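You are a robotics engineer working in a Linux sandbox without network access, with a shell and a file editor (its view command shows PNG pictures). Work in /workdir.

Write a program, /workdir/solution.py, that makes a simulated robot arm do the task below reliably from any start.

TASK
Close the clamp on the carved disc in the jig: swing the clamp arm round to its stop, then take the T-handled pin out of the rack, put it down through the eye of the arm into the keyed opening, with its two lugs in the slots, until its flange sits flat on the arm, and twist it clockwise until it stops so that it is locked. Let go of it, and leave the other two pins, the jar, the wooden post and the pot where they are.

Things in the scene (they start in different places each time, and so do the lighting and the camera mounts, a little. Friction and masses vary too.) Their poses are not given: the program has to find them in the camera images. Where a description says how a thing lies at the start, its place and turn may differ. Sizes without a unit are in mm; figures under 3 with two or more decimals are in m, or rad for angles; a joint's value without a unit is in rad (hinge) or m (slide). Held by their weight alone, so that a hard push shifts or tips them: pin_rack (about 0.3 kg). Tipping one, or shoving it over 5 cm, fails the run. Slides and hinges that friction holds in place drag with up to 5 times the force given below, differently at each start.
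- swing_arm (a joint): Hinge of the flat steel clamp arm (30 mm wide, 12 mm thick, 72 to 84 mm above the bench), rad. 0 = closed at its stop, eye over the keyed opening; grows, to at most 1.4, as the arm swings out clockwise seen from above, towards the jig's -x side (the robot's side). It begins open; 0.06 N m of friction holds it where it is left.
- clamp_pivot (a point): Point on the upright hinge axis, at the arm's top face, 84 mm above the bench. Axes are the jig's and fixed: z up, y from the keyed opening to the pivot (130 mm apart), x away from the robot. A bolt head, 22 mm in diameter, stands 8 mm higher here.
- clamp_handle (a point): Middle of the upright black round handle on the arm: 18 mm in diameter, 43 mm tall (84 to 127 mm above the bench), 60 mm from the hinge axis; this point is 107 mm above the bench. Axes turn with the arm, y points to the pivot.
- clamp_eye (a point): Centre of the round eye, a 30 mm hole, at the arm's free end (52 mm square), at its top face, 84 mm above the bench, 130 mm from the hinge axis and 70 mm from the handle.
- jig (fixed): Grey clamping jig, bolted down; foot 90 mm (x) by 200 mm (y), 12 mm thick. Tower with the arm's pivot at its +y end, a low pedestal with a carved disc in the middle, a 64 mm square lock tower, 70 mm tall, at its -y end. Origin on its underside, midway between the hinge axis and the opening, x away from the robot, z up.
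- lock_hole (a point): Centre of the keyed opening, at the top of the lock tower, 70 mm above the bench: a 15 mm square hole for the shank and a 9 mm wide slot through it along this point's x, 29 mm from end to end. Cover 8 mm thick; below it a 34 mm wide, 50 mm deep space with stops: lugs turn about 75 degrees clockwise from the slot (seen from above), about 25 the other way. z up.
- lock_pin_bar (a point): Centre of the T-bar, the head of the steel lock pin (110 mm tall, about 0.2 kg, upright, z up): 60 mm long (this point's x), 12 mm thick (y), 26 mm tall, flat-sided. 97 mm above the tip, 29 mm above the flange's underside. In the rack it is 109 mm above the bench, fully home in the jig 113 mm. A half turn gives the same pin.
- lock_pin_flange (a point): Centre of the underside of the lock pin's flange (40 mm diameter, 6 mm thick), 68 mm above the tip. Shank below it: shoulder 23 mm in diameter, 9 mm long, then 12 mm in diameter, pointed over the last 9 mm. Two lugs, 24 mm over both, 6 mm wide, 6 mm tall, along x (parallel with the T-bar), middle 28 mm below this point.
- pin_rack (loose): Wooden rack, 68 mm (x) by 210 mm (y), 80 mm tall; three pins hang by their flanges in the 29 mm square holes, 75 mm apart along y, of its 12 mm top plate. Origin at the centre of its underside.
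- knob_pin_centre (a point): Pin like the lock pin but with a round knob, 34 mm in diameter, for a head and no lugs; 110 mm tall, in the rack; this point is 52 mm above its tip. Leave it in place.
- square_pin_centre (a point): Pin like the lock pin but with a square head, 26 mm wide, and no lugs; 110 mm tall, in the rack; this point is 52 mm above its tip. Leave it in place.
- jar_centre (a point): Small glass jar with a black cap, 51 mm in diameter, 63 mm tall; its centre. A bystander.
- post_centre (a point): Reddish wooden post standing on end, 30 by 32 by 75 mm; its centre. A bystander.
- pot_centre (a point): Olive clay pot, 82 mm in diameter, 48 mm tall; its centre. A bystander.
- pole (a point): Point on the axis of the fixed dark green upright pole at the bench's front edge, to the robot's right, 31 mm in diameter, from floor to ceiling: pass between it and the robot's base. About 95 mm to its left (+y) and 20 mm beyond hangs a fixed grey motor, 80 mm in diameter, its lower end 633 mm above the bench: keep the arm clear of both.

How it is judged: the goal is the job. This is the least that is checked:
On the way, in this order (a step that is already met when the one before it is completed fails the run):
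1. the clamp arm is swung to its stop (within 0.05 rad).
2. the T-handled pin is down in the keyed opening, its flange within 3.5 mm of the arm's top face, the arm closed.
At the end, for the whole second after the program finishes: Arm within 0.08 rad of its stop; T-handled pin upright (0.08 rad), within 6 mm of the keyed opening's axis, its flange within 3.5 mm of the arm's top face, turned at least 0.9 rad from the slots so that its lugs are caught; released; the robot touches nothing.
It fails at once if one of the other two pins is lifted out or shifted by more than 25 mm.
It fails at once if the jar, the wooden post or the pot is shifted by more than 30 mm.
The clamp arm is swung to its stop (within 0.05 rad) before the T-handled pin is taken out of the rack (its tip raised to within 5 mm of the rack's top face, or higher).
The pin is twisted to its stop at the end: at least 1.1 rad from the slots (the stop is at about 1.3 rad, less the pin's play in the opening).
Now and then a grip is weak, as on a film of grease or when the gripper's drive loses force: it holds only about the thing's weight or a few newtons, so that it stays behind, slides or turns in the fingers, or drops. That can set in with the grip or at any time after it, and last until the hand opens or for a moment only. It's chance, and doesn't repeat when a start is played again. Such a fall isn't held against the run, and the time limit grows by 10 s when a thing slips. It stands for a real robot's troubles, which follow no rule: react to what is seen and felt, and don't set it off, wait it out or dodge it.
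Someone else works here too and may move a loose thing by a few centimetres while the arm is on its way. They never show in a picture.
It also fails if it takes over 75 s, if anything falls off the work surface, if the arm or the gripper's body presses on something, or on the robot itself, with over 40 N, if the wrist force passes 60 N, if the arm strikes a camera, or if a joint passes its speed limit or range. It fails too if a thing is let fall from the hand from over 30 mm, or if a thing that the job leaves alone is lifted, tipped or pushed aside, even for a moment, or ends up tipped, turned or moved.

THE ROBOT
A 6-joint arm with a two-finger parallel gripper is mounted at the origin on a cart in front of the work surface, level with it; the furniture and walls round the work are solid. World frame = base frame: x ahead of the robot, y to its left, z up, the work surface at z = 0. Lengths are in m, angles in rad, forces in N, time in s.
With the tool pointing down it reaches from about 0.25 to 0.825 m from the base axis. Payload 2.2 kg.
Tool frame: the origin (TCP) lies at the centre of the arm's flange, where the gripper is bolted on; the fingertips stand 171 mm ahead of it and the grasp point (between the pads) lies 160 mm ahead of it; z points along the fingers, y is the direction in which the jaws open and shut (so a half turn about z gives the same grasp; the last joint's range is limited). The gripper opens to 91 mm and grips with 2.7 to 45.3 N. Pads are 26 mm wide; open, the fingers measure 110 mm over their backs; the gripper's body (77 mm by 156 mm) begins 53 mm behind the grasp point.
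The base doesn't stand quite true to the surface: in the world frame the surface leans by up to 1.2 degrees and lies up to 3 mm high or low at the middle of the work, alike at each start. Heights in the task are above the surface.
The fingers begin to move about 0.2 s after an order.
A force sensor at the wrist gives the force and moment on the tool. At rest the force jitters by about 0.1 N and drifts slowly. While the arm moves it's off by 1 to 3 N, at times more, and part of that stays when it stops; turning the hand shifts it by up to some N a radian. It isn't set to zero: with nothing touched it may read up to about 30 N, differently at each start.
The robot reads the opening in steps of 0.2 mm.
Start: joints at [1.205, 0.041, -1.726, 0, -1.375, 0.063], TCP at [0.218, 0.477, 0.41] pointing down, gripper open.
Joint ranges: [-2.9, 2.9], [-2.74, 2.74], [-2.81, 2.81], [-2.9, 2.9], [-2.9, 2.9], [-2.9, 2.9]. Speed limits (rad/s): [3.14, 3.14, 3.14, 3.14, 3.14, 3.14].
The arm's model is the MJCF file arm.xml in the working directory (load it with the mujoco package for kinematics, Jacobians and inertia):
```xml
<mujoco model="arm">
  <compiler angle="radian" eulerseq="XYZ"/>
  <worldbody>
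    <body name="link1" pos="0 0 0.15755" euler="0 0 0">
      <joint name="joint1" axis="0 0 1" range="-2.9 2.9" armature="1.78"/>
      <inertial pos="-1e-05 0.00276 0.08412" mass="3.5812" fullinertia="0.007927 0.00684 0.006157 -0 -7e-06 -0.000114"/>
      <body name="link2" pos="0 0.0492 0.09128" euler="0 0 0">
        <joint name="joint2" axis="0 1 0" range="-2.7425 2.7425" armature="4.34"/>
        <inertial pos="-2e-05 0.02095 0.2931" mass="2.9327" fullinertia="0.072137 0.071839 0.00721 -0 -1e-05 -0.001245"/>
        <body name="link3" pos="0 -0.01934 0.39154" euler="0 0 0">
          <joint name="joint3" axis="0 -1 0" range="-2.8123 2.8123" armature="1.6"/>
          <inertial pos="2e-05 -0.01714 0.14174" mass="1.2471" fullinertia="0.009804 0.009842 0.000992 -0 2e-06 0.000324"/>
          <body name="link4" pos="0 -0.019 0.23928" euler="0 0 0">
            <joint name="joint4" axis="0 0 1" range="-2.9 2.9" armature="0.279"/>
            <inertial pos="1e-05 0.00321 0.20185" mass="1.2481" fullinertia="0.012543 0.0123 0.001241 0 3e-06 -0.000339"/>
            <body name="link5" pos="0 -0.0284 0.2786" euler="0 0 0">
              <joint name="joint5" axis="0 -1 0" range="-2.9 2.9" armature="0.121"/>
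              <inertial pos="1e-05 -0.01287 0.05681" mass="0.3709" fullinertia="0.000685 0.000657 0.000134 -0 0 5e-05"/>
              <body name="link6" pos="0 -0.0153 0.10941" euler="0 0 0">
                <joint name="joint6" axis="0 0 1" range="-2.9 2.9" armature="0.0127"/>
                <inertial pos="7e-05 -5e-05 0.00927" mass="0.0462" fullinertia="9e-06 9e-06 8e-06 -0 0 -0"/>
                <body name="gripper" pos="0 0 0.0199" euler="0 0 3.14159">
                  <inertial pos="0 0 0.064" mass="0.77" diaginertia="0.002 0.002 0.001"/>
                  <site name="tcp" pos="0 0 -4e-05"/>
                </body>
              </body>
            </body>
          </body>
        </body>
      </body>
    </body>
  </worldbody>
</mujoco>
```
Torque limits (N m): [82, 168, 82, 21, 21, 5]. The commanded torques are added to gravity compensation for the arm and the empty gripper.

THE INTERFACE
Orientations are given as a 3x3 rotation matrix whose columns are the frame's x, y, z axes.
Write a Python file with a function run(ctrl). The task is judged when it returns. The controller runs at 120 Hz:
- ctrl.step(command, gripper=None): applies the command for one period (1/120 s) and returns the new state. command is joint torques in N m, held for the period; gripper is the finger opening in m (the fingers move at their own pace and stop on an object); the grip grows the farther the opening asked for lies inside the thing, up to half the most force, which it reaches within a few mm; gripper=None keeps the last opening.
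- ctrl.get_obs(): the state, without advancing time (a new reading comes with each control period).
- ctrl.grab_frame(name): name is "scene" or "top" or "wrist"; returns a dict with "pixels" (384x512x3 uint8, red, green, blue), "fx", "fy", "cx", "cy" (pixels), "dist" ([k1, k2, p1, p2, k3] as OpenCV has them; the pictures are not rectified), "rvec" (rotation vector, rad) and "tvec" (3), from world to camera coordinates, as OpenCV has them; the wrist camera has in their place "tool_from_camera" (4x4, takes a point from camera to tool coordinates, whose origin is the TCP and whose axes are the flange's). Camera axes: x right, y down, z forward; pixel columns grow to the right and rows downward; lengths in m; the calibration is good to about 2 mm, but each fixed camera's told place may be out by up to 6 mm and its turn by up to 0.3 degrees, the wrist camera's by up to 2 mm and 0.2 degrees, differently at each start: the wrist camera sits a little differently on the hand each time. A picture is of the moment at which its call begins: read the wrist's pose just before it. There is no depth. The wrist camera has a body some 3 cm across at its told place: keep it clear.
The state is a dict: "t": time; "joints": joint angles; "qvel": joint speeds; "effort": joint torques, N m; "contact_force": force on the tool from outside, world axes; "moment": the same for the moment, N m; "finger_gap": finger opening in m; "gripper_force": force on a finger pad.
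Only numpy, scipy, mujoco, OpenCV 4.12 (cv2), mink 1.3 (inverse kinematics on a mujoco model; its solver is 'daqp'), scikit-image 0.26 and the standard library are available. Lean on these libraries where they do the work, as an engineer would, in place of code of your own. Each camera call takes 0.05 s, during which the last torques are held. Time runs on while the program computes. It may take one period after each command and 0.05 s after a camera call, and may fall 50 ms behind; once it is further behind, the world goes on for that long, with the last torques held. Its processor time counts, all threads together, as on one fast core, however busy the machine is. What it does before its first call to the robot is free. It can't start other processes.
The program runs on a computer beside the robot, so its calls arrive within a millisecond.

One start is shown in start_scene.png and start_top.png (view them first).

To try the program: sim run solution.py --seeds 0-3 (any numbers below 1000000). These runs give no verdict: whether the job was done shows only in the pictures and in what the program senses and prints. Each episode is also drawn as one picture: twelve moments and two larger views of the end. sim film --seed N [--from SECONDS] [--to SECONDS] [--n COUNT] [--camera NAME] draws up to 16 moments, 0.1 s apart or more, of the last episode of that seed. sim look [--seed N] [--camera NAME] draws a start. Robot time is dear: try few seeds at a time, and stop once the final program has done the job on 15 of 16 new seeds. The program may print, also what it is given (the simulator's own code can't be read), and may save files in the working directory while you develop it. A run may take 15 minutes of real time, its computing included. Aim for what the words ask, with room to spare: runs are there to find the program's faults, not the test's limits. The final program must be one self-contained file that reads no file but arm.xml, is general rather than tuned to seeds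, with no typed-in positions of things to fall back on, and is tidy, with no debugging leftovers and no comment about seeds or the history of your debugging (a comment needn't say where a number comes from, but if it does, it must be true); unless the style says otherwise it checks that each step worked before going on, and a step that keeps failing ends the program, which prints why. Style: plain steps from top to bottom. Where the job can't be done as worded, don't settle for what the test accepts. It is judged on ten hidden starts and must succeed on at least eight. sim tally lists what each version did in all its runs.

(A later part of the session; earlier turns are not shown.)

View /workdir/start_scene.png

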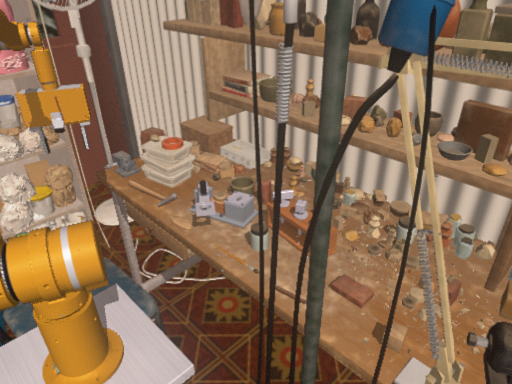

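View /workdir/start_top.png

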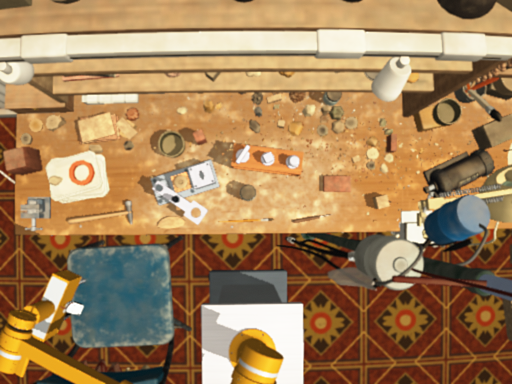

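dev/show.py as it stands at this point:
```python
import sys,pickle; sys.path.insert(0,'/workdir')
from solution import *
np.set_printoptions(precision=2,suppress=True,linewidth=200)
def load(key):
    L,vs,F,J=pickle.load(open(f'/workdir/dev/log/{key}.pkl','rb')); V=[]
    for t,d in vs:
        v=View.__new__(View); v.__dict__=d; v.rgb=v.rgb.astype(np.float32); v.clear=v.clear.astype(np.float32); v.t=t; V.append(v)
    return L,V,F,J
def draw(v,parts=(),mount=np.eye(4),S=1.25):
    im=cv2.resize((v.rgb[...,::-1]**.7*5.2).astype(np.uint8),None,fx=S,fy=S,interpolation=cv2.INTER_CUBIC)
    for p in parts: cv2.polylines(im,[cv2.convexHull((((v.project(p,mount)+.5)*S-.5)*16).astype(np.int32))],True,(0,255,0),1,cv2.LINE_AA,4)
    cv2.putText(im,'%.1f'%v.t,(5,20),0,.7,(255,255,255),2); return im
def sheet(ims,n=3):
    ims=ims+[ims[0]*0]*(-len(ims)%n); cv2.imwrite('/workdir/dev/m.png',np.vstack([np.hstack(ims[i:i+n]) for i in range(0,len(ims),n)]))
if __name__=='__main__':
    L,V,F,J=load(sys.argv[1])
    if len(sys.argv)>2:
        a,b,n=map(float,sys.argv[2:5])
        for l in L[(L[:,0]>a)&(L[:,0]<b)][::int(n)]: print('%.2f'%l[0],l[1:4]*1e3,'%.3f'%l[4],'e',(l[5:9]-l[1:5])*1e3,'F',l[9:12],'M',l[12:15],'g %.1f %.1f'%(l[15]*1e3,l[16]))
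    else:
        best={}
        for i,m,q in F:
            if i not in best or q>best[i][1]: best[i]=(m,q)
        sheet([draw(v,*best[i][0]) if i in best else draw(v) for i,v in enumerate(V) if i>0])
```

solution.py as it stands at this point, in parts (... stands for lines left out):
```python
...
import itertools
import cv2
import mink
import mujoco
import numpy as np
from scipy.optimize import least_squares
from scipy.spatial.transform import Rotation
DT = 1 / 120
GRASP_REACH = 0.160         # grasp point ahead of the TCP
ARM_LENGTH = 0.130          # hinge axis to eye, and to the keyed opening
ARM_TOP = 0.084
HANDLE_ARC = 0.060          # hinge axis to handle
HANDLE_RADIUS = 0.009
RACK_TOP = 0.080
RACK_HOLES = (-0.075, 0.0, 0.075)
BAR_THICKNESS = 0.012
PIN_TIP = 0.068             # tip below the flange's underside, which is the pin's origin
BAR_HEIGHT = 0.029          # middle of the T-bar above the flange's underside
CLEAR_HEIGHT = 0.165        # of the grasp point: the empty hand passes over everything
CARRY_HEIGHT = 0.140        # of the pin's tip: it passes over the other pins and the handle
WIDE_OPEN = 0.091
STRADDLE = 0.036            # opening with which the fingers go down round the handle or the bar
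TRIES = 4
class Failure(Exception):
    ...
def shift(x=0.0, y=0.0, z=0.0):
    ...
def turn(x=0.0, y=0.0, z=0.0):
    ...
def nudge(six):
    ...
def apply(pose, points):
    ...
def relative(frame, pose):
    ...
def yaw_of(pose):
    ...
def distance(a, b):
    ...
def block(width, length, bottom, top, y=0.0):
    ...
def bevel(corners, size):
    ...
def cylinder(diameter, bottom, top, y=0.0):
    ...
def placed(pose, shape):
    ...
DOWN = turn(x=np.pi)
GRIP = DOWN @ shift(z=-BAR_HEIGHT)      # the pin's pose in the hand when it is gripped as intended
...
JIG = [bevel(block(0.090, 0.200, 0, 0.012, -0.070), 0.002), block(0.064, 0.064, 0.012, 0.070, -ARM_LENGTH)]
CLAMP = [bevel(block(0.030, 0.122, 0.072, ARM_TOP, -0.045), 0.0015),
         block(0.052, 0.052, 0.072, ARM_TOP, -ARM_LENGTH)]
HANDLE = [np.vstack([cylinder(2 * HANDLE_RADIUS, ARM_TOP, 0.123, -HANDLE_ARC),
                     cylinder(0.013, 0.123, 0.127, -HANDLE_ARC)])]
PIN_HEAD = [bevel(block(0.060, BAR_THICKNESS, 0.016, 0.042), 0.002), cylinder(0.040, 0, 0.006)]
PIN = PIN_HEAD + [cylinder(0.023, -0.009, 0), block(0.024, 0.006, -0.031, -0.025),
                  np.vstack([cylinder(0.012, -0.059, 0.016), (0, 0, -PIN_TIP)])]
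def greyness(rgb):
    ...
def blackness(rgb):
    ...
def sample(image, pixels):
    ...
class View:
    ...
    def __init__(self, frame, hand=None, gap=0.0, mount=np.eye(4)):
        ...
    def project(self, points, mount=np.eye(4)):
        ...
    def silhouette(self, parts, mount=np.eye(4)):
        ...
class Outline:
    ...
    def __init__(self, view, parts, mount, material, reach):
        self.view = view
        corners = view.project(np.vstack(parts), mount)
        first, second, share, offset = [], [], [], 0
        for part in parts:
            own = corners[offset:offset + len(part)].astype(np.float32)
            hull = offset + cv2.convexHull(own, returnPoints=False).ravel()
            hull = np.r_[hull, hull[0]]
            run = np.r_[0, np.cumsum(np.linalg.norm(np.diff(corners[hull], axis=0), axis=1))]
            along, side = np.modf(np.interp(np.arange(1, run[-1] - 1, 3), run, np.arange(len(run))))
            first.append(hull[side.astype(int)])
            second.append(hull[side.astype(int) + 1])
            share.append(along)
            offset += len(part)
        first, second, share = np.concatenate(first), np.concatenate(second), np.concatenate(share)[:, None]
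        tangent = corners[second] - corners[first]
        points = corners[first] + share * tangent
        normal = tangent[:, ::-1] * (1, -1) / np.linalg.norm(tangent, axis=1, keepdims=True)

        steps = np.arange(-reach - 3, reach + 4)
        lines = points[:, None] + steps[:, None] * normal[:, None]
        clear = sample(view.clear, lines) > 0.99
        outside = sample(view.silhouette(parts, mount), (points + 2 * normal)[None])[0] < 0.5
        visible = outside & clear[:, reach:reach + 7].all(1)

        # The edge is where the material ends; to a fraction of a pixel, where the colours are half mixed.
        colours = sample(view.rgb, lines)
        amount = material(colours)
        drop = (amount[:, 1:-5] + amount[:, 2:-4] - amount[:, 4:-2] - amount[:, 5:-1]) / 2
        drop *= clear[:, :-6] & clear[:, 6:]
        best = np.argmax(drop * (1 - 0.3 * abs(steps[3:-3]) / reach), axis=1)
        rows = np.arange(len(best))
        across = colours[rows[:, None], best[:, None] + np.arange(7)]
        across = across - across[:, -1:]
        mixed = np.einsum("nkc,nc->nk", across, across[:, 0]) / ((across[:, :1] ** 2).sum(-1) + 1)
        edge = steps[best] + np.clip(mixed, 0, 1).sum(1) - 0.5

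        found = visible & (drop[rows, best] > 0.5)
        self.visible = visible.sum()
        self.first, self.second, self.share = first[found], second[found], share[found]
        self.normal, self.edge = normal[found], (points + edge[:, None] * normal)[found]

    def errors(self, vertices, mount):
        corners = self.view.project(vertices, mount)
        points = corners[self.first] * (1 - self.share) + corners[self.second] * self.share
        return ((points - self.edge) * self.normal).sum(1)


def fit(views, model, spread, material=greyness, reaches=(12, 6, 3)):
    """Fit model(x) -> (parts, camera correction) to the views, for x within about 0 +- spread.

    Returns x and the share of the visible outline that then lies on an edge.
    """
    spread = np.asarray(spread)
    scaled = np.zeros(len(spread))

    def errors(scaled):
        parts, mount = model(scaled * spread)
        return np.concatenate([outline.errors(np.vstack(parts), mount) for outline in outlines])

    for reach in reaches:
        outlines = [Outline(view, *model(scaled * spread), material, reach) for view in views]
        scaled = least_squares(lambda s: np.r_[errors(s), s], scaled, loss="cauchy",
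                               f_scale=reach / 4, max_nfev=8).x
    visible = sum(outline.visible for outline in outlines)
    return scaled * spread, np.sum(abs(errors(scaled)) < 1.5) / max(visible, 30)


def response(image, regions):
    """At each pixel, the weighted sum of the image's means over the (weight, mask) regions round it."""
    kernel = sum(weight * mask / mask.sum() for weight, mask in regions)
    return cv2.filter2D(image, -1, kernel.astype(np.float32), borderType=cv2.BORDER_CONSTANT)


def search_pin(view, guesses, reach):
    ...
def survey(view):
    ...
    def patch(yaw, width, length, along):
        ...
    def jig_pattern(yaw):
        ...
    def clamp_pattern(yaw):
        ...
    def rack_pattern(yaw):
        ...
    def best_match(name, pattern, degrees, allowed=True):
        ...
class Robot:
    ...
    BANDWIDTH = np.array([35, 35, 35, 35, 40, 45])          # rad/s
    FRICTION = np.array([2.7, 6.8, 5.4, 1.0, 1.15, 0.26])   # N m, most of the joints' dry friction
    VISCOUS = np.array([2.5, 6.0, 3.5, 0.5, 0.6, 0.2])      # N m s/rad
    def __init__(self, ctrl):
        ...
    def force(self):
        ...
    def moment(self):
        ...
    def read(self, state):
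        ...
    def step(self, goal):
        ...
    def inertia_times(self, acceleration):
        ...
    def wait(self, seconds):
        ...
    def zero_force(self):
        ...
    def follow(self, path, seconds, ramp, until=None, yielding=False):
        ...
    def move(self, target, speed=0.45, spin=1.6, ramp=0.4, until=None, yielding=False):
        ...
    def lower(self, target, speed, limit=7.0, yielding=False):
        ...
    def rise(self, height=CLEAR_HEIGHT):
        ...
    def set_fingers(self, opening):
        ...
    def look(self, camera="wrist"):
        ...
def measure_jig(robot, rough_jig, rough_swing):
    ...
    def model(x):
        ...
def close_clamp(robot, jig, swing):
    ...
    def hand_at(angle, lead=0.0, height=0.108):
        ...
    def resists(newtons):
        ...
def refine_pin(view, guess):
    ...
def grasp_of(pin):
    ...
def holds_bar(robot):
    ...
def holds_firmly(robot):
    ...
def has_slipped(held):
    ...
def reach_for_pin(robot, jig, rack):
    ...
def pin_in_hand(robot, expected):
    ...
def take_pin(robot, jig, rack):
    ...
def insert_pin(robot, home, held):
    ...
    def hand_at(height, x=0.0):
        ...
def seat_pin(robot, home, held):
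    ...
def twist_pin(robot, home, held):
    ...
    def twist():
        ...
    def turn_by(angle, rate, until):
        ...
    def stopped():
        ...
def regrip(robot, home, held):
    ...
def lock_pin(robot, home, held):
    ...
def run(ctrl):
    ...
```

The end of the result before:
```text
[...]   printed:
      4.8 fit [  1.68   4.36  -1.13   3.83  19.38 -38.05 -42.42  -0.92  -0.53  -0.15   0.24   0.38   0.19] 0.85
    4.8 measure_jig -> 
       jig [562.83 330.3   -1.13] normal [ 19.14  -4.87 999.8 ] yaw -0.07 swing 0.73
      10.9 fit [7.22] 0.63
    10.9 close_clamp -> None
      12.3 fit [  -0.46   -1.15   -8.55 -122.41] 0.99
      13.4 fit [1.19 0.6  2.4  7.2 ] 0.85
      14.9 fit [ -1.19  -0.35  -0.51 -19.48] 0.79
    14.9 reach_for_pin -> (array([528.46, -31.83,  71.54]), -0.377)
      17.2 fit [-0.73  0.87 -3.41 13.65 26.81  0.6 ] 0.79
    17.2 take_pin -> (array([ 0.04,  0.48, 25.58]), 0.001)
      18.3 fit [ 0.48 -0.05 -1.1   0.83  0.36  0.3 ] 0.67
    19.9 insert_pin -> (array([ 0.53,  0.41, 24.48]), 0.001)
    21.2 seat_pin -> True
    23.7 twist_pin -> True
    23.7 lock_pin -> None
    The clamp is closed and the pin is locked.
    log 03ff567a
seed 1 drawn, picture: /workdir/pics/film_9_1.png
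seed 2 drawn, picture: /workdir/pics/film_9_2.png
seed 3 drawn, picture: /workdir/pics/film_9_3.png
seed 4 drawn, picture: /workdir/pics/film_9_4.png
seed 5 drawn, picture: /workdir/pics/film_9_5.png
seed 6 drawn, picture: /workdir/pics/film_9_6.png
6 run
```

```bash
cd /workdir; cat > dev/t5.py <<'E'
from show import *
ims=[]
for k in '0494edac 046a6e9e 04609e1a 03ff567a'.split():
    L,V,F,J=load(k)
    for i,m,q in F:
        if i in (5,6,7,8):
            v=V[i]; c=v.project(np.vstack(m[0][:2]).mean(0)); S=3
            im=cv2.copyMakeBorder(draw(v,*m,S=S),300,300,300,300,0); x,y=(c*S).astype(int)+300
            ims.append(im[y-230:y+230,x-230:x+230])
sheet(ims,4)
E
cd dev; python t5.py; python show.py 04609e1a 23.4 30.5 10; python show.py 0494edac 15 18 12
```

View /workdir/dev/m.png

```text
23.41 [ 588.89 -206.49  103.07] -0.129 e [ 0.03 -0.06  0.03  0.17] F [-0.18 -0.11 -0.01] M [ 0.01  0.03 -0.  ] g 12.6 22.6
23.49 [ 588.96 -206.52  100.98] -0.129 e [-0.08  0.01 -0.39  0.19] F [-0.82  0.57  4.49] M [ 0.07  0.11 -0.  ] g 12.6 22.7
23.57 [ 589.1  -206.53   98.51] -0.129 e [-0.26  0.06 -0.42  0.18] F [-0.66  0.21  5.15] M [ 0.04  0.   -0.  ] g 12.9 22.7
23.66 [ 588.99 -206.49   95.83] -0.129 e [-0.19  0.06 -0.24  0.24] F [-0.81  0.1   4.82] M [ 0.02  0.01 -0.  ] g 13.1 22.7
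23.74 [ 589.06 -206.46   95.69] -0.129 e [-0.27  0.03 -0.17  0.04] F [-1.2   0.06  8.79] M [-0.07  0.14  0.  ] g 13.1 26.5
23.82 [ 589.04 -206.5    95.72] -0.129 e [-0.24  0.07  0.29  0.18] F [-0.63 -0.14  6.74] M [-0.11  0.06 -0.  ] g 13.1 25.7
23.91 [ 589.04 -206.46   95.72] -0.129 e [-0.25  0.03  0.32 -2.19] F [-0.54 -0.26  6.48] M [-0.13  0.04  0.01] g 13.1 25.7
23.99 [ 589.07 -206.39   95.67] -0.168 e [-0.25 -0.01  0.37 -6.04] F [-0.18 -0.22  6.6 ] M [-0.07 -0.12  0.01] g 13.1 25.8
24.07 [ 589.2  -206.09   95.7 ] -0.245 e [-0.34 -0.26  0.34 -3.76] F [0.17 0.07 7.16] M [-0.09 -0.1  -0.02] g 13.1 26.1
24.16 [ 589.22 -205.96   95.67] -0.322 e [-0.32 -0.36  0.37 -2.49] F [ 0.22 -0.78  7.2 ] M [-0.09 -0.1  -0.06] g 13.1 26.3
24.24 [ 589.37 -205.89   95.75] -0.398 e [-0.42 -0.39  0.29 -1.32] F [-0.19  0.79  4.07] M [-0.08 -0.12 -0.09] g 13.1 25.3
24.32 [ 589.37 -206.06   95.77] -0.474 e [-0.36 -0.19  0.27 -0.41] F [0.01 0.72 3.18] M [-0.09 -0.1  -0.13] g 13.1 24.9
24.41 [ 589.41 -206.14   95.78] -0.550 e [-0.35 -0.08  0.26 -0.09] F [0.19 0.34 2.45] M [-0.09 -0.1  -0.16] g 13.1 24.4
24.49 [ 589.43 -206.24   95.84] -0.625 e [-0.32  0.05  0.2   0.11] F [ 0.03 -0.1   0.58] M [-0.12 -0.06 -0.2 ] g 13.1 23.9
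24.57 [ 589.44 -206.25   95.86] -0.700 e [-0.27  0.07  0.17  0.07] F [0.12 0.04 1.03] M [-0.15 -0.07 -0.23] g 13.1 24.1
24.66 [ 589.37 -206.24   95.78] -0.775 e [-0.14  0.08  0.26  0.05] F [0.47 0.32 1.42] M [-0.17 -0.07 -0.26] g 13.1 24.3
24.74 [ 589.43 -206.19   95.9 ] -0.851 e [-0.14  0.04  0.13 -0.02] F [ 0.34  0.16 -0.06] M [-0.18 -0.05 -0.3 ] g 13.1 23.3
24.82 [ 589.19 -206.09   95.87] -0.926 e [ 0.16 -0.05  0.17  0.23] F [0.15 0.12 0.38] M [-0.18 -0.02 -0.33] g 13.1 23.5
24.91 [ 589.22 -206.08   95.94] -1.001 e [ 0.18 -0.06  0.1   0.01] F [-0.02  0.01  1.09] M [-0.21 -0.01 -0.35] g 13.1 23.6
24.99 [ 589.2  -206.04   95.86] -1.076 e [ 0.26 -0.1   0.18 -0.03] F [0.03 0.27 1.57] M [-0.22 -0.02 -0.37] g 13.1 23.8
25.07 [ 589.18 -206.05   95.85] -1.151 e [ 0.34 -0.1   0.18 -0.25] F [0.18 0.58 0.92] M [-0.23 -0.02 -0.4 ] g 13.1 24.0
25.16 [ 589.19 -206.01   95.82] -1.226 e [ 0.39 -0.15  0.21 -0.13] F [ 0.36 -0.69  1.9 ] M [-0.23 -0.01 -0.42] g 13.1 24.2
25.24 [ 589.22 -206.     95.88] -1.275 e [ 0.4  -0.17  0.15 -0.35] F [0.19 0.05 1.82] M [-0.24 -0.02 -0.44] g 13.1 24.2
25.32 [ 589.33 -206.09   95.97] -1.279 e [ 0.29 -0.08  0.06 -0.96] F [-0.34 -0.02 -0.03] M [-0.26  0.07 -0.44] g 13.1 22.8
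25.41 [ 589.32 -206.06   95.96] -1.292 e [ 0.31 -0.11  0.07 -0.02] F [-0.46  0.39  0.03] M [-0.25  0.08 -0.44] g 13.1 22.9
25.49 [ 589.28 -206.12   95.93] -1.317 e [ 0.37 -0.06  0.09 -0.07] F [-0.07 -0.01 -0.01] M [-0.26  0.07 -0.45] g 13.1 22.9
25.57 [ 589.3  -206.13   96.01] -1.341 e [ 0.37 -0.06  0.02 -0.33] F [-0.12  0.46 -0.4 ] M [-0.25  0.08 -0.46] g 13.1 22.8
25.66 [ 589.35 -206.2    96.3 ] -1.367 e [ 0.34  0.01 -0.27 -0.16] F [ 0.17  0.16 -0.37] M [-0.28  0.09 -0.46] g 13.1 22.8
25.74 [ 589.39 -206.08   96.3 ] -1.392 e [ 0.32 -0.12 -0.27 -0.04] F [-0.18  0.34 -0.05] M [-0.26  0.1  -0.47] g 13.1 22.8
25.82 [ 589.41 -206.12   96.37] -1.417 e [ 0.32 -0.09 -0.35 -0.14] F [-0.45 -0.15 -0.51] M [-0.27  0.1  -0.46] g 13.1 22.7
25.91 [ 589.41 -206.11   96.49] -1.441 e [ 0.33 -0.1  -0.46 -0.73] F [-0.61  0.13 -0.93] M [-0.27  0.1  -0.46] g 13.1 22.6
25.99 [ 589.6  -206.18   96.5 ] -1.466 e [ 0.16 -0.04 -0.47 -0.59] F [-0.6  -0.06 -0.29] M [-0.28  0.17 -0.46] g 13.1 22.7
26.07 [ 589.83 -206.44   96.56] -1.491 e [-0.05  0.21 -0.53 -1.11] F [-1.49  0.18 -0.27] M [-0.25  0.28 -0.43] g 13.1 22.7
26.16 [ 589.92 -206.36   96.47] -1.514 e [-0.12  0.11 -0.45 -2.99] F [-2.1   0.11  1.91] M [-0.32  0.37 -0.36] g 13.1 22.7
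26.24 [ 589.91 -206.37   96.44] -1.537 e [-0.1   0.11 -0.41 -4.73] F [-1.35  0.33  2.4 ] M [-0.28  0.35 -0.28] g 13.3 22.7
26.32 [ 589.96 -206.37   96.39] -1.561 e [-0.13  0.11 -0.36 -6.19] F [-1.45  0.17  3.97] M [-0.29  0.38 -0.18] g 13.5 23.3
26.41 [ 589.88 -206.36   96.36] -1.581 e [-0.04  0.09 -0.33 -6.66] F [-1.12 -0.3   5.14] M [-0.34  0.32 -0.11] g 13.7 23.7
26.49 [ 589.91 -206.35   96.38] -1.580 e [-0.06  0.08 -0.36 -6.68] F [-0.99 -0.32  5.16] M [-0.35  0.32 -0.12] g 13.7 23.6
26.57 [ 589.89 -206.33   96.38] -1.580 e [-0.04  0.06 -0.36 -6.69] F [-1.01 -0.32  5.25] M [-0.35  0.31 -0.11] g 13.7 23.6
26.66 [ 589.74 -206.17   96.11] -1.591 e [ 0.1  -0.1  -0.09  3.97] F [-0.3   0.31  1.3 ] M [-0.3   0.18 -0.49] g 17.3 0.0
26.74 [ 589.69 -206.11   96.07] -1.594 e [ 0.15 -0.16 -0.05  6.56] F [-0.31  0.    1.48] M [-0.29  0.13 -0.51] g 25.7 0.0
26.82 [ 589.65 -206.11   96.  ] -1.594 e [ 0.2  -0.16  0.02  6.6 ] F [-0.41  0.08  1.61] M [-0.28  0.13 -0.51] g 34.8 0.0
26.91 [ 589.7  -206.08   96.03] -1.594 e [ 0.15 -0.19 -0.    6.48] F [-0.32  0.17  1.54] M [-0.29  0.13 -0.51] g 43.9 0.0
26.99 [ 589.67 -206.1    96.02] -1.594 e [ 0.17 -0.17  0.    6.57] F [-0.35  0.14  1.52] M [-0.29  0.13 -0.51] g 53.1 0.0
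27.07 [ 589.76 -206.08   96.03] -1.594 e [ 0.08 -0.19 -0.01  6.5 ] F [-0.34  0.09  1.5 ] M [-0.28  0.15 -0.5 ] g 61.9 0.0
27.16 [ 590.08 -206.19   96.03] -1.594 e [-0.24 -0.08 -0.01  6.46] F [-0.24  0.11  1.58] M [-0.28  0.13 -0.51] g 64.4 0.0
27.24 [ 590.08 -206.22   96.  ] -1.594 e [-0.23 -0.05  0.02  6.51] F [-0.25  0.15  1.57] M [-0.29  0.13 -0.51] g 65.0 0.0
27.32 [ 590.08 -206.22   96.02] -1.594 e [-0.23 -0.05  0.    6.56] F [-0.31  0.17  1.55] M [-0.29  0.14 -0.51] g 65.0 0.0
27.41 [ 590.04 -206.22   95.98] -1.585 e [-0.2  -0.06  0.15  0.5 ] F [ 0.16 -0.17 -0.37] M [-0.01 -0.   -0.01] g 65.0 0.0
27.49 [ 590.55 -206.71   98.48] -1.502 e [-0.8   0.18  0.38 -4.26] F [ 0.92  0.14 -0.01] M [ 0.  0. -0.] g 65.0 0.0
27.57 [ 590.17 -207.14  102.37] -1.385 e [-0.54  0.23  0.64 -2.48] F [ 0.12 -0.26  0.57] M [ 0.01 -0.02  0.04] g 65.0 0.0
27.66 [ 589.46 -207.19  104.26] -1.329 e [ 0.11  0.1   0.76 -0.76] F [-0.4  -0.18  0.7 ] M [ 0.05 -0.02  0.07] g 65.0 0.0
27.74 [ 589.43 -207.24  104.19] -1.329 e [ 0.14  0.15  0.84 -0.46] F [-0.1  -0.21  0.02] M [ 0.03 -0.05  0.05] g 65.0 0.0
27.82 [ 589.49 -207.21  104.26] -1.329 e [ 0.08  0.12  0.77 -0.48] F [ 0.01  0.02 -0.16] M [-0.   -0.    0.01] g 65.0 0.0
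27.91 [ 589.65 -207.25  104.42] -1.329 e [-0.08  0.16  0.61 -0.52] F [ 0.12  0.13 -0.14] M [-0.01  0.01  0.01] g 65.0 0.0
27.99 [ 590.04 -207.2   104.72] -1.328 e [-0.47  0.11  0.31 -0.75] F [0.27 0.08 0.21] M [-0.01 -0.    0.  ] g 64.6 0.0
28.07 [ 589.72 -207.13  104.89] -1.328 e [-0.16  0.04  0.14 -0.76] F [-0.28 -0.06  0.27] M [-0.01  0.01  0.01] g 58.1 0.0
28.16 [ 589.66 -206.97  104.98] -1.328 e [-0.09 -0.12  0.05 -0.95] F [0.02 0.04 0.03] M [-0.01  0.    0.01] g 49.3 0.0
28.24 [ 589.61 -206.98  104.97] -1.328 e [-0.04 -0.11  0.06 -0.94] F [0.07 0.05 0.04] M [-0.01 -0.    0.  ] g 40.2 0.0
28.32 [ 589.59 -206.94  104.97] -1.328 e [-0.02 -0.15  0.06 -0.93] F [ 0.16  0.   -0.15] M [-0.02  0.   -0.  ] g 30.9 0.0
28.41 [ 589.6  -206.99  104.98] -1.328 e [-0.03 -0.1   0.05 -0.92] F [ 0.18 -0.02 -0.17] M [-0.01  0.    0.01] g 21.7 0.0
28.49 [ 589.58 -206.98  104.97] -1.328 e [-0.01 -0.11  0.06 -0.94] F [-0.2  -0.08  0.19] M [-0.03  0.03 -0.  ] g 12.6 1.7
28.57 [ 589.67 -207.02  105.04] -1.328 e [-0.1  -0.06 -0.01 -1.2 ] F [-0.01  0.04 -1.4 ] M [-0.03  0.01  0.01] g 11.8 23.6
28.66 [ 589.63 -207.01  104.96] -1.328 e [-0.06 -0.08 -0.24 -1.22] F [-0.04  0.11 -1.4 ] M [-0.    0.01  0.01] g 11.8 23.6
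28.74 [ 589.67 -207.01  104.91] -1.328 e [-0.12 -0.06 -1.07 -1.42] F [0.14 0.69 6.06] M [ 0.12 -0.01 -0.01] g 11.8 23.7
28.82 [ 589.43 -207.01  104.98] -1.328 e [ 0.12 -0.06 -0.66 -1.45] F [ 0.65 -0.19  1.99] M [-0.08 -0.16 -0.  ] g 11.8 23.6
28.91 [ 589.43 -207.    104.96] -1.328 e [ 0.12 -0.07 -0.46 -1.42] F [ 0.72 -0.31  1.61] M [-0.09 -0.15  0.  ] g 11.8 23.6
28.99 [ 589.46 -206.99  104.98] -1.328 e [ 0.09 -0.07 -0.48 -1.47] F [ 0.73 -0.29  1.55] M [-0.09 -0.14 -0.01] g 11.8 23.6
29.07 [ 589.43 -207.01  104.97] -1.328 e [ 0.12 -0.06 -0.47 -1.44] F [ 0.77 -0.32  1.68] M [-0.1  -0.15  0.01] g 11.8 23.6
29.16 [ 589.45 -207.02  105.  ] -1.328 e [ 0.1  -0.05 -0.5  -1.45] F [ 0.77 -0.29  1.65] M [-0.09 -0.15  0.01] g 11.8 23.6
29.24 [ 589.42 -206.98  104.97] -1.332 e [ 0.12 -0.08 -0.47  2.25] F [0.47 0.24 1.77] M [-0.04 -0.1   0.02] g 11.8 23.6
29.32 [ 589.42 -206.99  105.  ] -1.348 e [ 0.13 -0.08 -0.5   4.32] F [0.32 0.36 2.  ] M [ 0.01 -0.09  0.01] g 11.8 23.6
29.41 [ 589.33 -206.99  104.96] -1.371 e [ 0.21 -0.08 -0.46  1.97] F [ 0.16 -0.29  5.12] M [-0.03 -0.07  0.02] g 11.8 23.7
29.49 [ 589.41 -207.    104.91] -1.394 e [ 0.14 -0.07 -0.41  0.47] F [0.09 0.34 8.1 ] M [ 0.02 -0.06  0.02] g 11.8 23.7
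29.57 [ 589.52 -207.01  104.89] -1.418 e [ 0.03 -0.06 -0.39 -0.62] F [ 0.47  0.24 10.44] M [0.07 0.01 0.04] g 11.8 23.7
29.66 [ 589.51 -207.08  104.9 ] -1.441 e [ 0.04  0.01 -0.39 -2.47] F [-0.09  0.16 11.27] M [0.02 0.03 0.1 ] g 11.8 23.7
29.74 [ 589.5  -207.04  104.89] -1.459 e [ 0.04 -0.03 -0.39 -4.72] F [-0.61 -0.09 13.17] M [0.01 0.1  0.19] g 11.8 23.8
29.82 [ 589.49 -207.08  104.87] -1.459 e [ 0.06  0.01 -0.37 -1.83] F [-1.37  0.14 13.74] M [0.06 0.26 0.19] g 11.8 23.8
29.91 [ 589.53 -207.08  104.87] -1.457 e [ 0.02  0.01 -0.37  4.13] F [-1.35  0.09 13.87] M [0.06 0.25 0.11] g 11.8 23.7
29.99 [ 589.51 -207.03  104.84] -1.450 e [ 0.04 -0.04 -0.34  4.53] F [-1.59  0.45 14.19] M [0.11 0.38 0.04] g 11.8 23.7
30.07 [ 589.52 -207.03  104.85] -1.450 e [ 0.03 -0.04 -0.35  4.58] F [-1.94  0.45 14.33] M [0.13 0.42 0.06] g 11.8 23.7
30.16 [ 589.53 -207.07  104.84] -1.450 e [ 0.02 -0.   -0.34  4.58] F [-2.    0.49 14.32] M [0.13 0.42 0.06] g 11.8 23.7
30.24 [ 589.66 -207.05  103.89] -1.450 e [-0.11 -0.01  0.61  4.74] F [-0.12  0.33  1.36] M [-0.01  0.06 -0.02] g 14.9 0.0
30.32 [ 589.77 -207.12  103.71] -1.450 e [-0.22  0.05  0.79  4.73] F [0.02 0.06 0.13] M [-0.02  0.01 -0.02] g 23.1 0.0
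30.41 [ 589.76 -207.1   103.74] -1.450 e [-0.21  0.03  0.77  4.79] F [0.   0.16 0.06] M [-0.02  0.01 -0.03] g 32.0 0.0
30.49 [ 589.78 -207.07  103.7 ] -1.449 e [-0.23  0.    0.8   3.44] F [0.09 0.06 0.14] M [-0.01  0.02 -0.02] g 35.3 0.0
15.01 [520.66 -15.98 109.04] -0.428 e [-0.02  0.18 -0.04  0.42] F [ 0.03 -0.12 -0.19] M [-0.01 -0.01  0.  ] g 36.0 0.0
15.11 [520.54 -16.   103.97] -0.428 e [0.01 0.23 0.02 0.41] F [-0.17  0.1  -0.62] M [-0.   -0.    0.01] g 36.0 0.0
15.21 [520.38 -16.01  99.29] -0.428 e [0.1  0.26 0.08 0.58] F [ 0.23 -0.08 -1.  ] M [-0.    0.    0.01] g 36.0 0.0
15.31 [520.52 -16.02  98.74] -0.428 e [-0.05  0.27 -0.09  0.5 ] F [ 0.24  0.05 -0.35] M [-0.01 -0.01  0.  ] g 36.0 0.0
15.45 [520.53 -15.88  98.74] -0.428 e [-0.06  0.13 -0.09  0.62] F [ 0.14  0.04 -0.17] M [ 0.   -0.    0.01] g 36.0 0.0
15.55 [520.53 -15.9   98.74] -0.429 e [-0.06  0.15 -0.1   0.73] F [ 0.01 -0.03 -0.22] M [-0. -0.  0.] g 36.0 0.0
15.65 [520.53 -15.85  98.75] -0.428 e [-0.06  0.1  -0.1   0.62] F [ 0.06  0.07 -0.2 ] M [-0.   -0.01  0.01] g 36.0 0.0
15.75 [520.55 -15.92  98.77] -0.428 e [-0.08  0.17 -0.13  0.7 ] F [ 0.01  0.09 -0.16] M [-0.   -0.01  0.01] g 29.1 0.0
15.85 [520.53 -15.92  98.76] -0.429 e [-0.06  0.17 -0.11  0.73] F [ 0.01  0.04 -0.17] M [0. 0. 0.] g 18.6 0.0
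15.95 [520.53 -15.92  98.78] -0.428 e [-0.06  0.16 -0.13  0.68] F [-0.04 -0.34 -0.16] M [-0.06  0.02  0.01] g 12.7 22.7
16.05 [520.52 -15.93  98.75] -0.428 e [-0.05  0.18 -0.11  0.71] F [-0.08 -0.19 -0.11] M [-0.04  0.01  0.  ] g 12.7 22.6
16.15 [520.54 -15.88  98.76] -0.431 e [-0.07  0.13 -0.07 -2.93] F [-0.04 -0.   -0.04] M [0.01 0.   0.01] g 12.7 22.6
16.25 [520.48 -15.87  98.77] -0.503 e [-0.    0.12  0.5  -2.45] F [-0.6   0.17 -1.39] M [ 0.04 -0.01  0.02] g 12.7 22.6
16.35 [520.07 -15.79  99.7 ] -0.652 e [ 0.43  0.03  0.77 -0.68] F [-0.23  0.33 -3.67] M [ 0.05 -0.02  0.01] g 12.7 22.6
16.45 [520.38 -15.75 101.49] -0.811 e [ 0.14 -0.01  0.26 -0.38] F [ 0.08  0.46 -2.71] M [ 0.06 -0.06  0.01] g 12.7 22.6
16.55 [520.52 -15.78 102.96] -0.971 e [ 0.02  0.    0.08 -0.22] F [ 0.17 -1.19 -2.76] M [ 0.06 -0.08  0.02] g 12.7 22.6
16.65 [520.51 -15.75 104.07] -1.110 e [ 0.05 -0.03  0.1  -0.09] F [ 1.38 -0.74 -3.09] M [ 0.05 -0.09  0.02] g 12.7 22.6
16.75 [520.49 -15.72 104.41] -1.166 e [ 0.08 -0.06  0.21 -0.49] F [ 0.36  0.19 -3.09] M [ 0.05 -0.11  0.02] g 12.7 22.6
16.85 [520.46 -15.77 104.62] -1.169 e [ 0.12 -0.01  0.31 -0.57] F [-0.11  0.33 -3.85] M [ 0.05 -0.09  0.03] g 12.7 22.6
16.95 [520.75 -15.71 111.48] -1.169 e [-0.07 -0.1  -0.12 -0.67] F [ 0.38  0.77 -3.65] M [ 0.04 -0.1   0.03] g 12.7 22.6
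17.05 [521.07 -15.72 127.38] -1.169 e [-0.13 -0.17 -0.15 -0.79] F [ 1.51  0.85 -2.5 ] M [ 0.05 -0.1   0.03] g 12.7 22.6
17.15 [521.24 -15.64 145.3 ] -1.168 e [-0.01 -0.32  0.   -1.08] F [-0.18  0.3  -3.07] M [ 0.04 -0.08  0.03] g 12.7 22.6
17.25 [521.51 -15.65 163.33] -1.168 e [ 0.02 -0.4   0.05 -1.22] F [ 0.59 -0.28 -2.61] M [ 0.04 -0.1   0.02] g 12.7 22.6
17.35 [521.79 -15.66 181.42] -1.168 e [ 0.04 -0.47  0.02 -1.29] F [ 0.59  0.81 -2.06] M [ 0.04 -0.1   0.02] g 12.7 22.6
17.45 [522.14 -15.92 199.5 ] -1.168 e [-0.01 -0.3   0.02 -0.94] F [ 0.19 -0.16 -3.43] M [ 0.05 -0.1   0.02] g 12.7 22.6
17.55 [522.43 -16.03 216.71] -1.169 e [-0.02 -0.26 -0.08 -0.86] F [-0.27  1.04 -1.76] M [ 0.06 -0.09  0.02] g 12.7 22.6
17.65 [522.52 -16.14 225.59] -1.169 e [ 0.04 -0.2   0.08 -0.75] F [ 0.32 -0.2  -1.95] M [ 0.05 -0.09  0.02] g 12.7 22.6
17.75 [522.51 -16.13 226.48] -1.169 e [ 0.06 -0.22  0.14 -0.75] F [ 0.31  0.28 -3.18] M [ 0.05 -0.09  0.02] g 12.7 22.6
17.85 [522.51 -16.14 226.5 ] -1.169 e [ 0.07 -0.21  0.13 -0.71] F [ 0.28  0.32 -2.75] M [ 0.05 -0.1   0.03] g 12.7 22.6
17.99 [522.28 -16.11 224.08] -1.169 e [ 0.26 -0.22 -0.1  -0.78] F [ 0.44  0.4  -2.05] M [ 0.05 -0.09  0.03] g 12.7 22.6
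```

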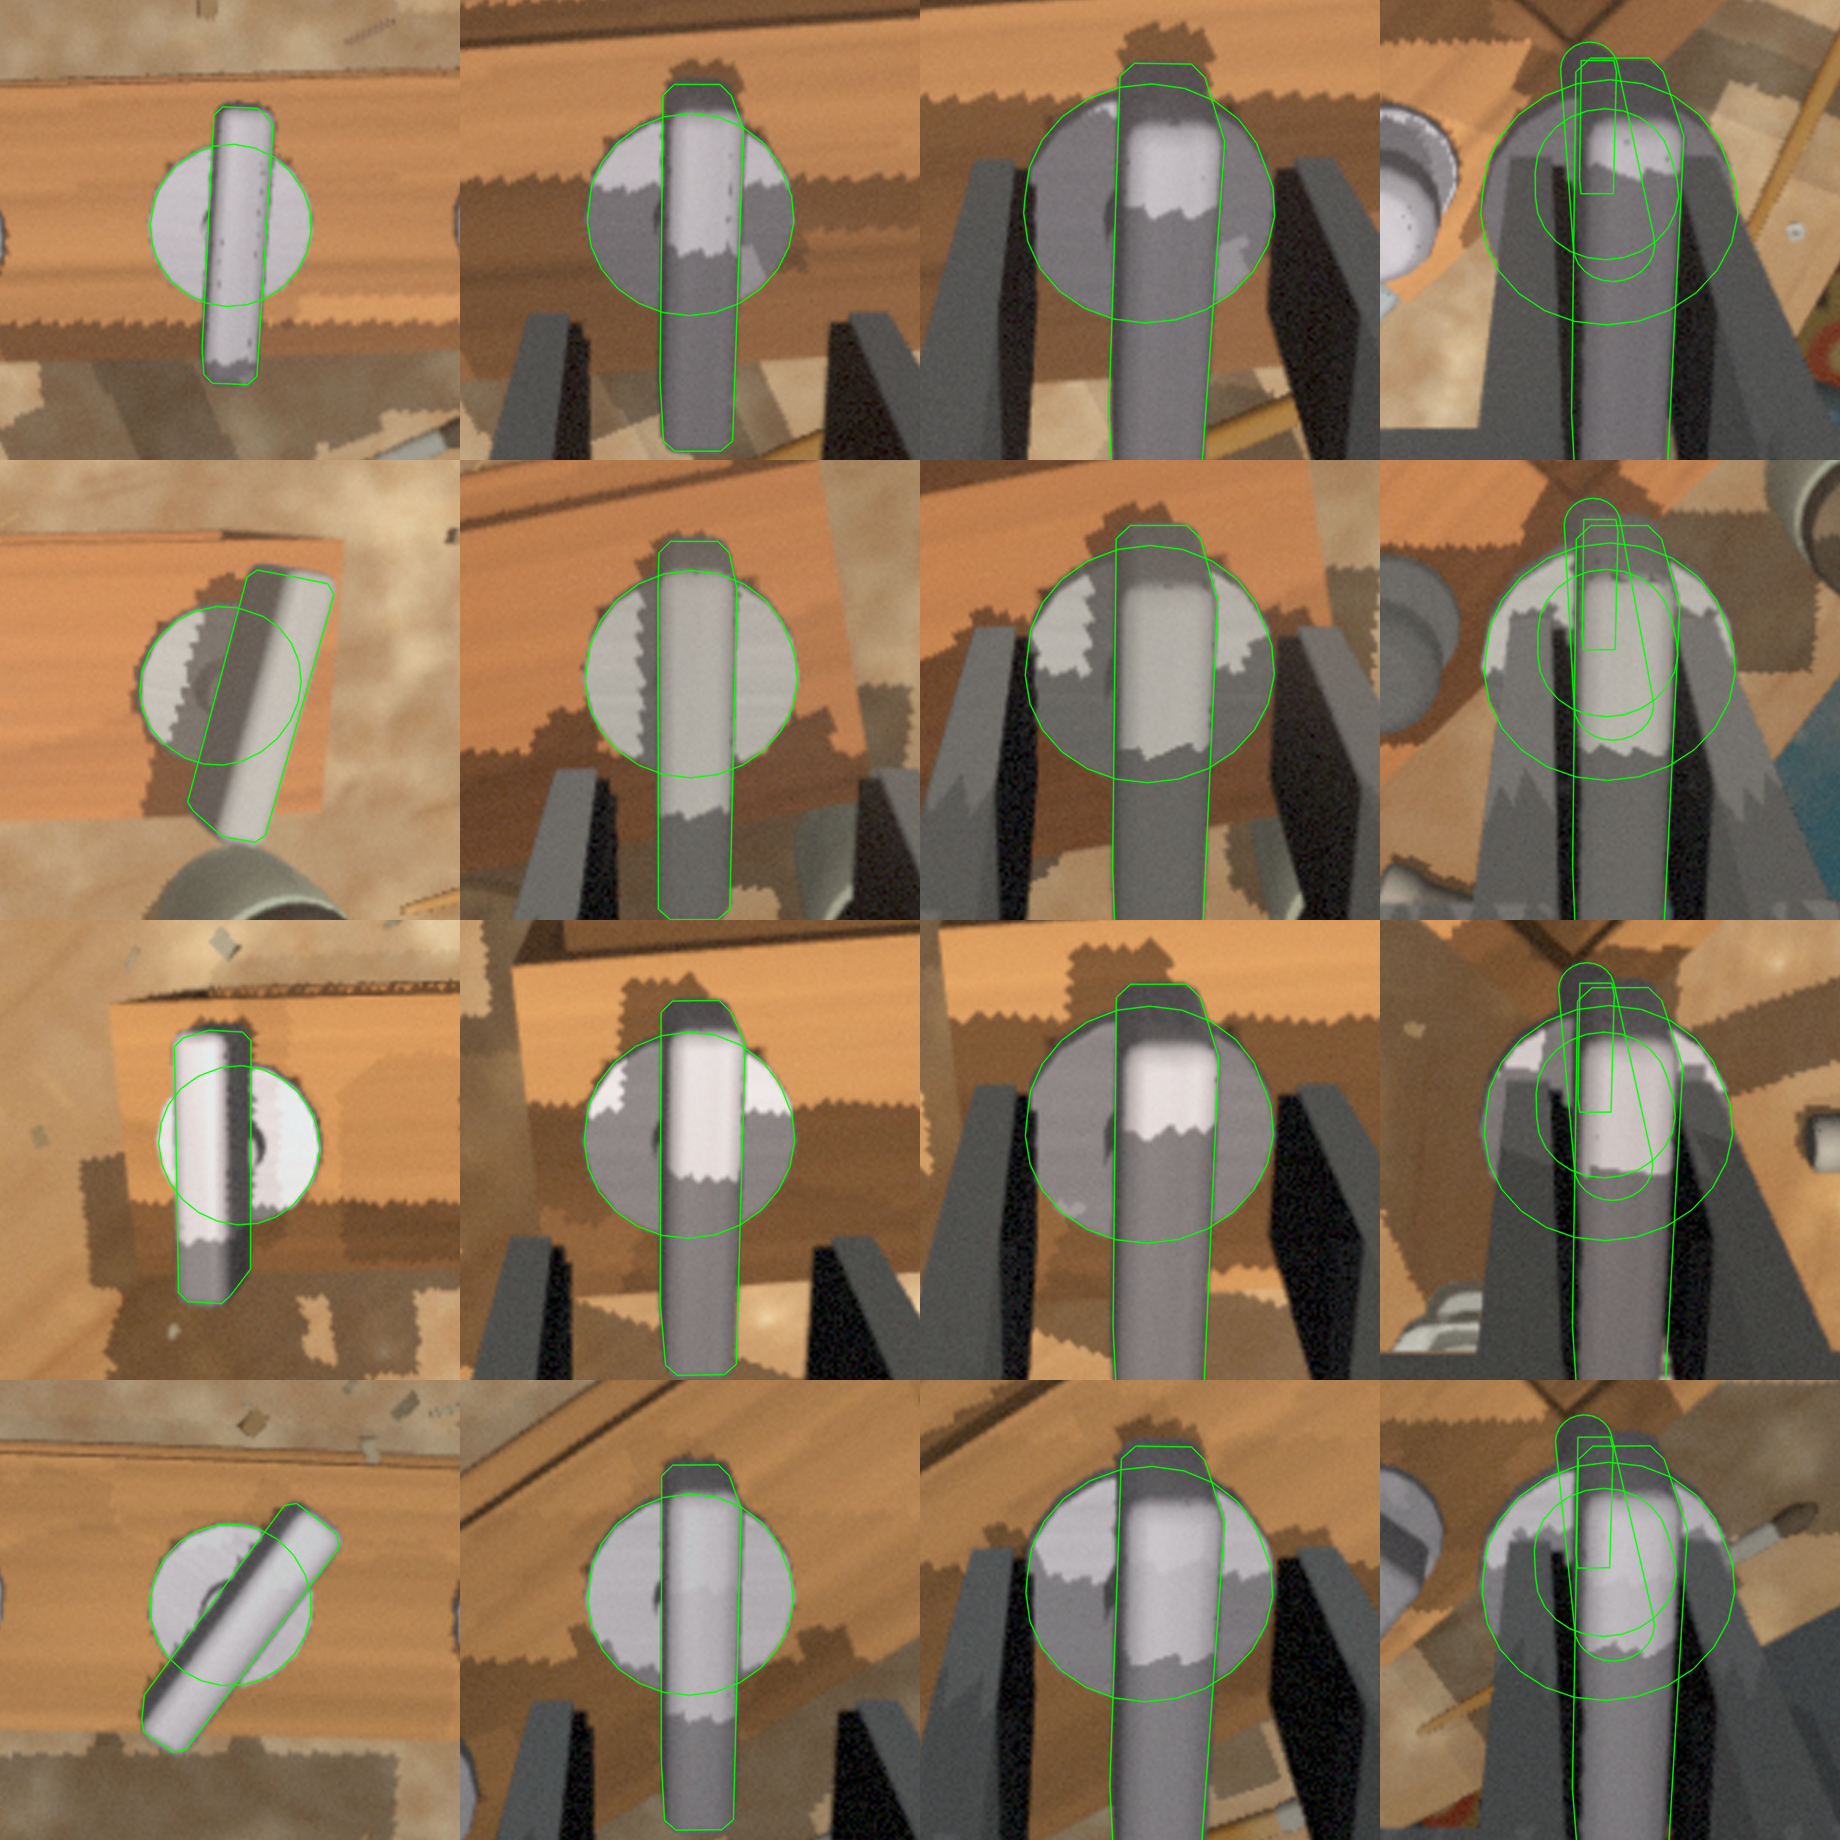

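```bash
cd /workdir; python - <<'E'
s=open('solution.py').read()
def rep(a,b):
    global s
    assert s.count(a)==1,a
    s=s.replace(a,b)
a=s.index("    spread = np.asarray(spread)"); b=s.index("def response")
s=s[:a]+'''    scaled = np.zeros(len(spread) + 1)      # the last one is how far blur and glare swell the outline

    def errors(scaled):
        parts, mount = model(scaled[:-1] * spread)
        return np.concatenate([outline.errors(np.vstack(parts), mount) for outline in outlines]) + scaled[-1]

    for reach in reaches:
        outlines = [Outline(view, *model(scaled[:-1] * spread), material, reach) for view in views]
        scaled = least_squares(lambda s: np.r_[softened(errors(s), reach / 4), 2 * s], scaled, max_nfev=8).x
    visible = sum(outline.visible for outline in outlines)
    return scaled[:-1] * spread, np.sum(abs(errors(scaled)) < 1.5) / max(visible, 30)


'''+s[b:]
rep("def fit(views",'''def softened(errors, scale):
    """Errors whose squares follow the Cauchy loss, so that stray edges count for little."""
    return np.sign(errors) * scale * np.sqrt(np.log1p((errors / scale) ** 2))


def fit(views''')
open('dev/solA.py','w').write(s)
a=s.index("        # The edge is where"); b=s.index("        found = visible")
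s=s[:a]+'''        amount = material(sample(view.rgb, lines))
        drop = (amount[:, 1:-5] + amount[:, 2:-4] - amount[:, 4:-2] - amount[:, 5:-1]) / 2
        drop *= clear[:, :-6] & clear[:, 6:]
        best = np.argmax(drop * (1 - 0.3 * abs(steps[3:-3]) / reach), axis=1)
        rows = np.arange(len(best))
        across = amount[rows[:, None], best[:, None] + np.arange(7)]
        across = (across - across.min(1, keepdims=True)) / (np.ptp(across, axis=1, keepdims=True) + 1e-6)
        edge = steps[best] + across.sum(1) - 0.5

'''+s[b:]
open('dev/solB.py','w').write(s)
E
cat > dev/t6.py <<'E'
from show import *
import solA,solB
keys='0484474f 046a6e9e 048042cc 046c9a9a 0494edac 04609e1a 03ff567a'.split()
for S in (solA,solB):
  for k in keys:
    L,V,F,J=load(k); J0=J[0]
    eye=F[0][1][0][3].mean(0); e=apply(np.linalg.inv(J0),eye); sw=np.arctan2(-e[0],-e[1]); M0=F[0][1][1]
    def model(x):
        j=J0@nudge(x[:6]); return placed(j,JIG)+placed(j@turn(z=-sw-x[6]),CLAMP+HANDLE),nudge(x[7:])
    x,q=S.fit(V[1:4],model,[.02,.02,.02,.05,.05,.1,.1]+[.0015]*3+[.002]*3,reaches=(8,4,3,3))
    j=J0@nudge(x[:6]); M=nudge(x[7:])
    for v in V[4:]: v.camera=v.camera@np.linalg.inv(M0)@M
    P=V[7].hand@GRIP
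    y,q2=S.fit(V[5:8],lambda y:(placed(P@shift(*y[:3])@turn(z=y[3]),PIN_HEAD),np.eye(4)),[.01,.01,.02,.2])
    P=P@shift(*y[:3])
    i=np.argmax((L[:,0]>V[9].t+2)&(L[:,11]>3)); seat=apply(np.linalg.inv(j),L[i,1:4])[2]+y[2]-.029
    print(k,j[:3,3]*1e3,j[:2,2]*1e3,x[7:]*1e3,'%.2f'%q,'pin',P[:3,3]*1e3,y*1e3,'%.2f'%q2,'rel %.1f seat %.1f'%(relative(j,P)[2,3]*1e3,seat*1e3),'gap %.1f'%(L[L[:,0]>V[8].t][0,15]*1e3))
E
cd dev; python t6.py
```

```text
0484474f [562.69 308.51  -0.73] [18.7  -6.35] [-0.57 -0.89 -0.28  1.88  0.31  0.15] 0.89 pin [499.25  -3.47  77.76] [1.15 0.21 3.49 0.12] 0.96 rel 79.3 seat 83.5 gap 12.0
046a6e9e [501.76 -49.46  -2.25] [15.01 -8.98] [ 1.09 -0.84 -0.26  0.48  0.75  0.1 ] 0.85 pin [520.52 173.91  78.73] [ 1.77  0.41  5.38 -4.59] 0.82 rel 79.2 seat 83.2 gap 12.4
048042cc [500.89 -34.1   -2.87] [16.07 -3.44] [-0.65 -1.16 -0.36  0.78 -0.89 -0.25] 0.87 pin [632.72 156.77  76.23] [ 0.73  0.37  4.24 -4.43] 0.93 rel 80.6 seat 82.7 gap 12.2
046c9a9a [522.49  50.75  -2.67] [19.56  2.59] [-0.16  0.02  0.01  0.52  0.27  0.1 ] 0.83 pin [572.6  170.9   77.48] [ 0.14  0.01  1.59 -4.27] 0.92 rel 81.4 seat 82.4 gap 11.8
0494edac [605.06 287.98  -2.87] [19.4  -1.95] [-0.02  0.21  0.09  0.24 -0.11 -0.02] 0.89 pin [521.14 -16.07  74.32] [  1.06   0.16   4.59 -12.38] 0.92 rel 76.1 seat 219.5 gap 12.7
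04609e1a [604.44 -76.45  -5.46] [ 18.96 -13.73] [-0.56  1.1   0.34  0.17 -0.6  -0.1 ] 0.89 pin [582.5  287.48  77.26] [ 1.52  0.51  4.33 -2.49] 0.92 rel 77.3 seat 83.4 gap 12.6
03ff567a [563.1  330.32   1.44] [16.63 -3.7 ] [-0.6  -0.01  0.01  0.45 -0.05  0.06] 0.92 pin [530.35 -32.58  76.97] [ 1.88  0.02  5.42 -5.17] 0.94 rel 76.3 seat 81.6 gap 12.4
0484474f [562.98 308.44   0.21] [17.83 -6.11] [-0.44 -1.14 -0.36  0.03  0.33  0.13] 0.89 pin [499.    -3.79  77.24] [ 0.79  0.03  2.97 -1.  ] 0.97 rel 77.8 seat 82.1 gap 12.0
046a6e9e [501.61 -49.47  -2.24] [14.86 -8.73] [ 1.18 -0.89 -0.28  0.42  0.55  0.02] 0.90 pin [520.35 173.94  78.44] [ 1.61  0.36  5.09 -1.8 ] 0.91 rel 79.0 seat 82.8 gap 12.4
048042cc [501.27 -33.94  -1.98] [15.   -2.97] [-0.61 -1.33 -0.41  0.05 -0.44 -0.1 ] 0.89 pin [632.97 156.56  77.09] [0.99 0.23 5.11 3.87] 1.00 rel 80.5 seat 82.5 gap 12.2
046c9a9a [523.11  51.46  -1.45] [ 18.84 -10.84] [-0.03 -0.08 -0.01  0.23  0.02  0.01] 0.91 pin [572.65 170.85  77.42] [ 0.19 -0.04  1.54 -8.32] 0.96 rel 78.5 seat 82.8 gap 11.8
0494edac [605.34 288.08  -3.29] [15.14  0.26] [-0.2  -0.25 -0.06 -1.13  0.26  0.1 ] 0.93 pin [521.28 -16.03  74.32] [ 1.17  0.26  4.6  -9.02] 1.00 rel 76.3 seat 222.0 gap 12.7
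04609e1a [604.45 -76.54  -5.03] [15.96 -7.8 ] [-0.65  0.98  0.33 -1.05 -0.47 -0.05] 0.93 pin [582.5  287.66  77.41] [ 1.4   0.64  4.47 -5.66] 1.00 rel 79.2 seat 82.4 gap 12.6
03ff567a [563.3  330.48   1.02] [16.15 -2.75] [-0.48 -0.12 -0.02 -0.04 -0.44 -0.09] 0.95 pin [530.43 -32.64  77.45] [ 1.97 -0.01  5.9   0.54] 1.00 rel 76.9 seat 82.4 gap 12.4
```

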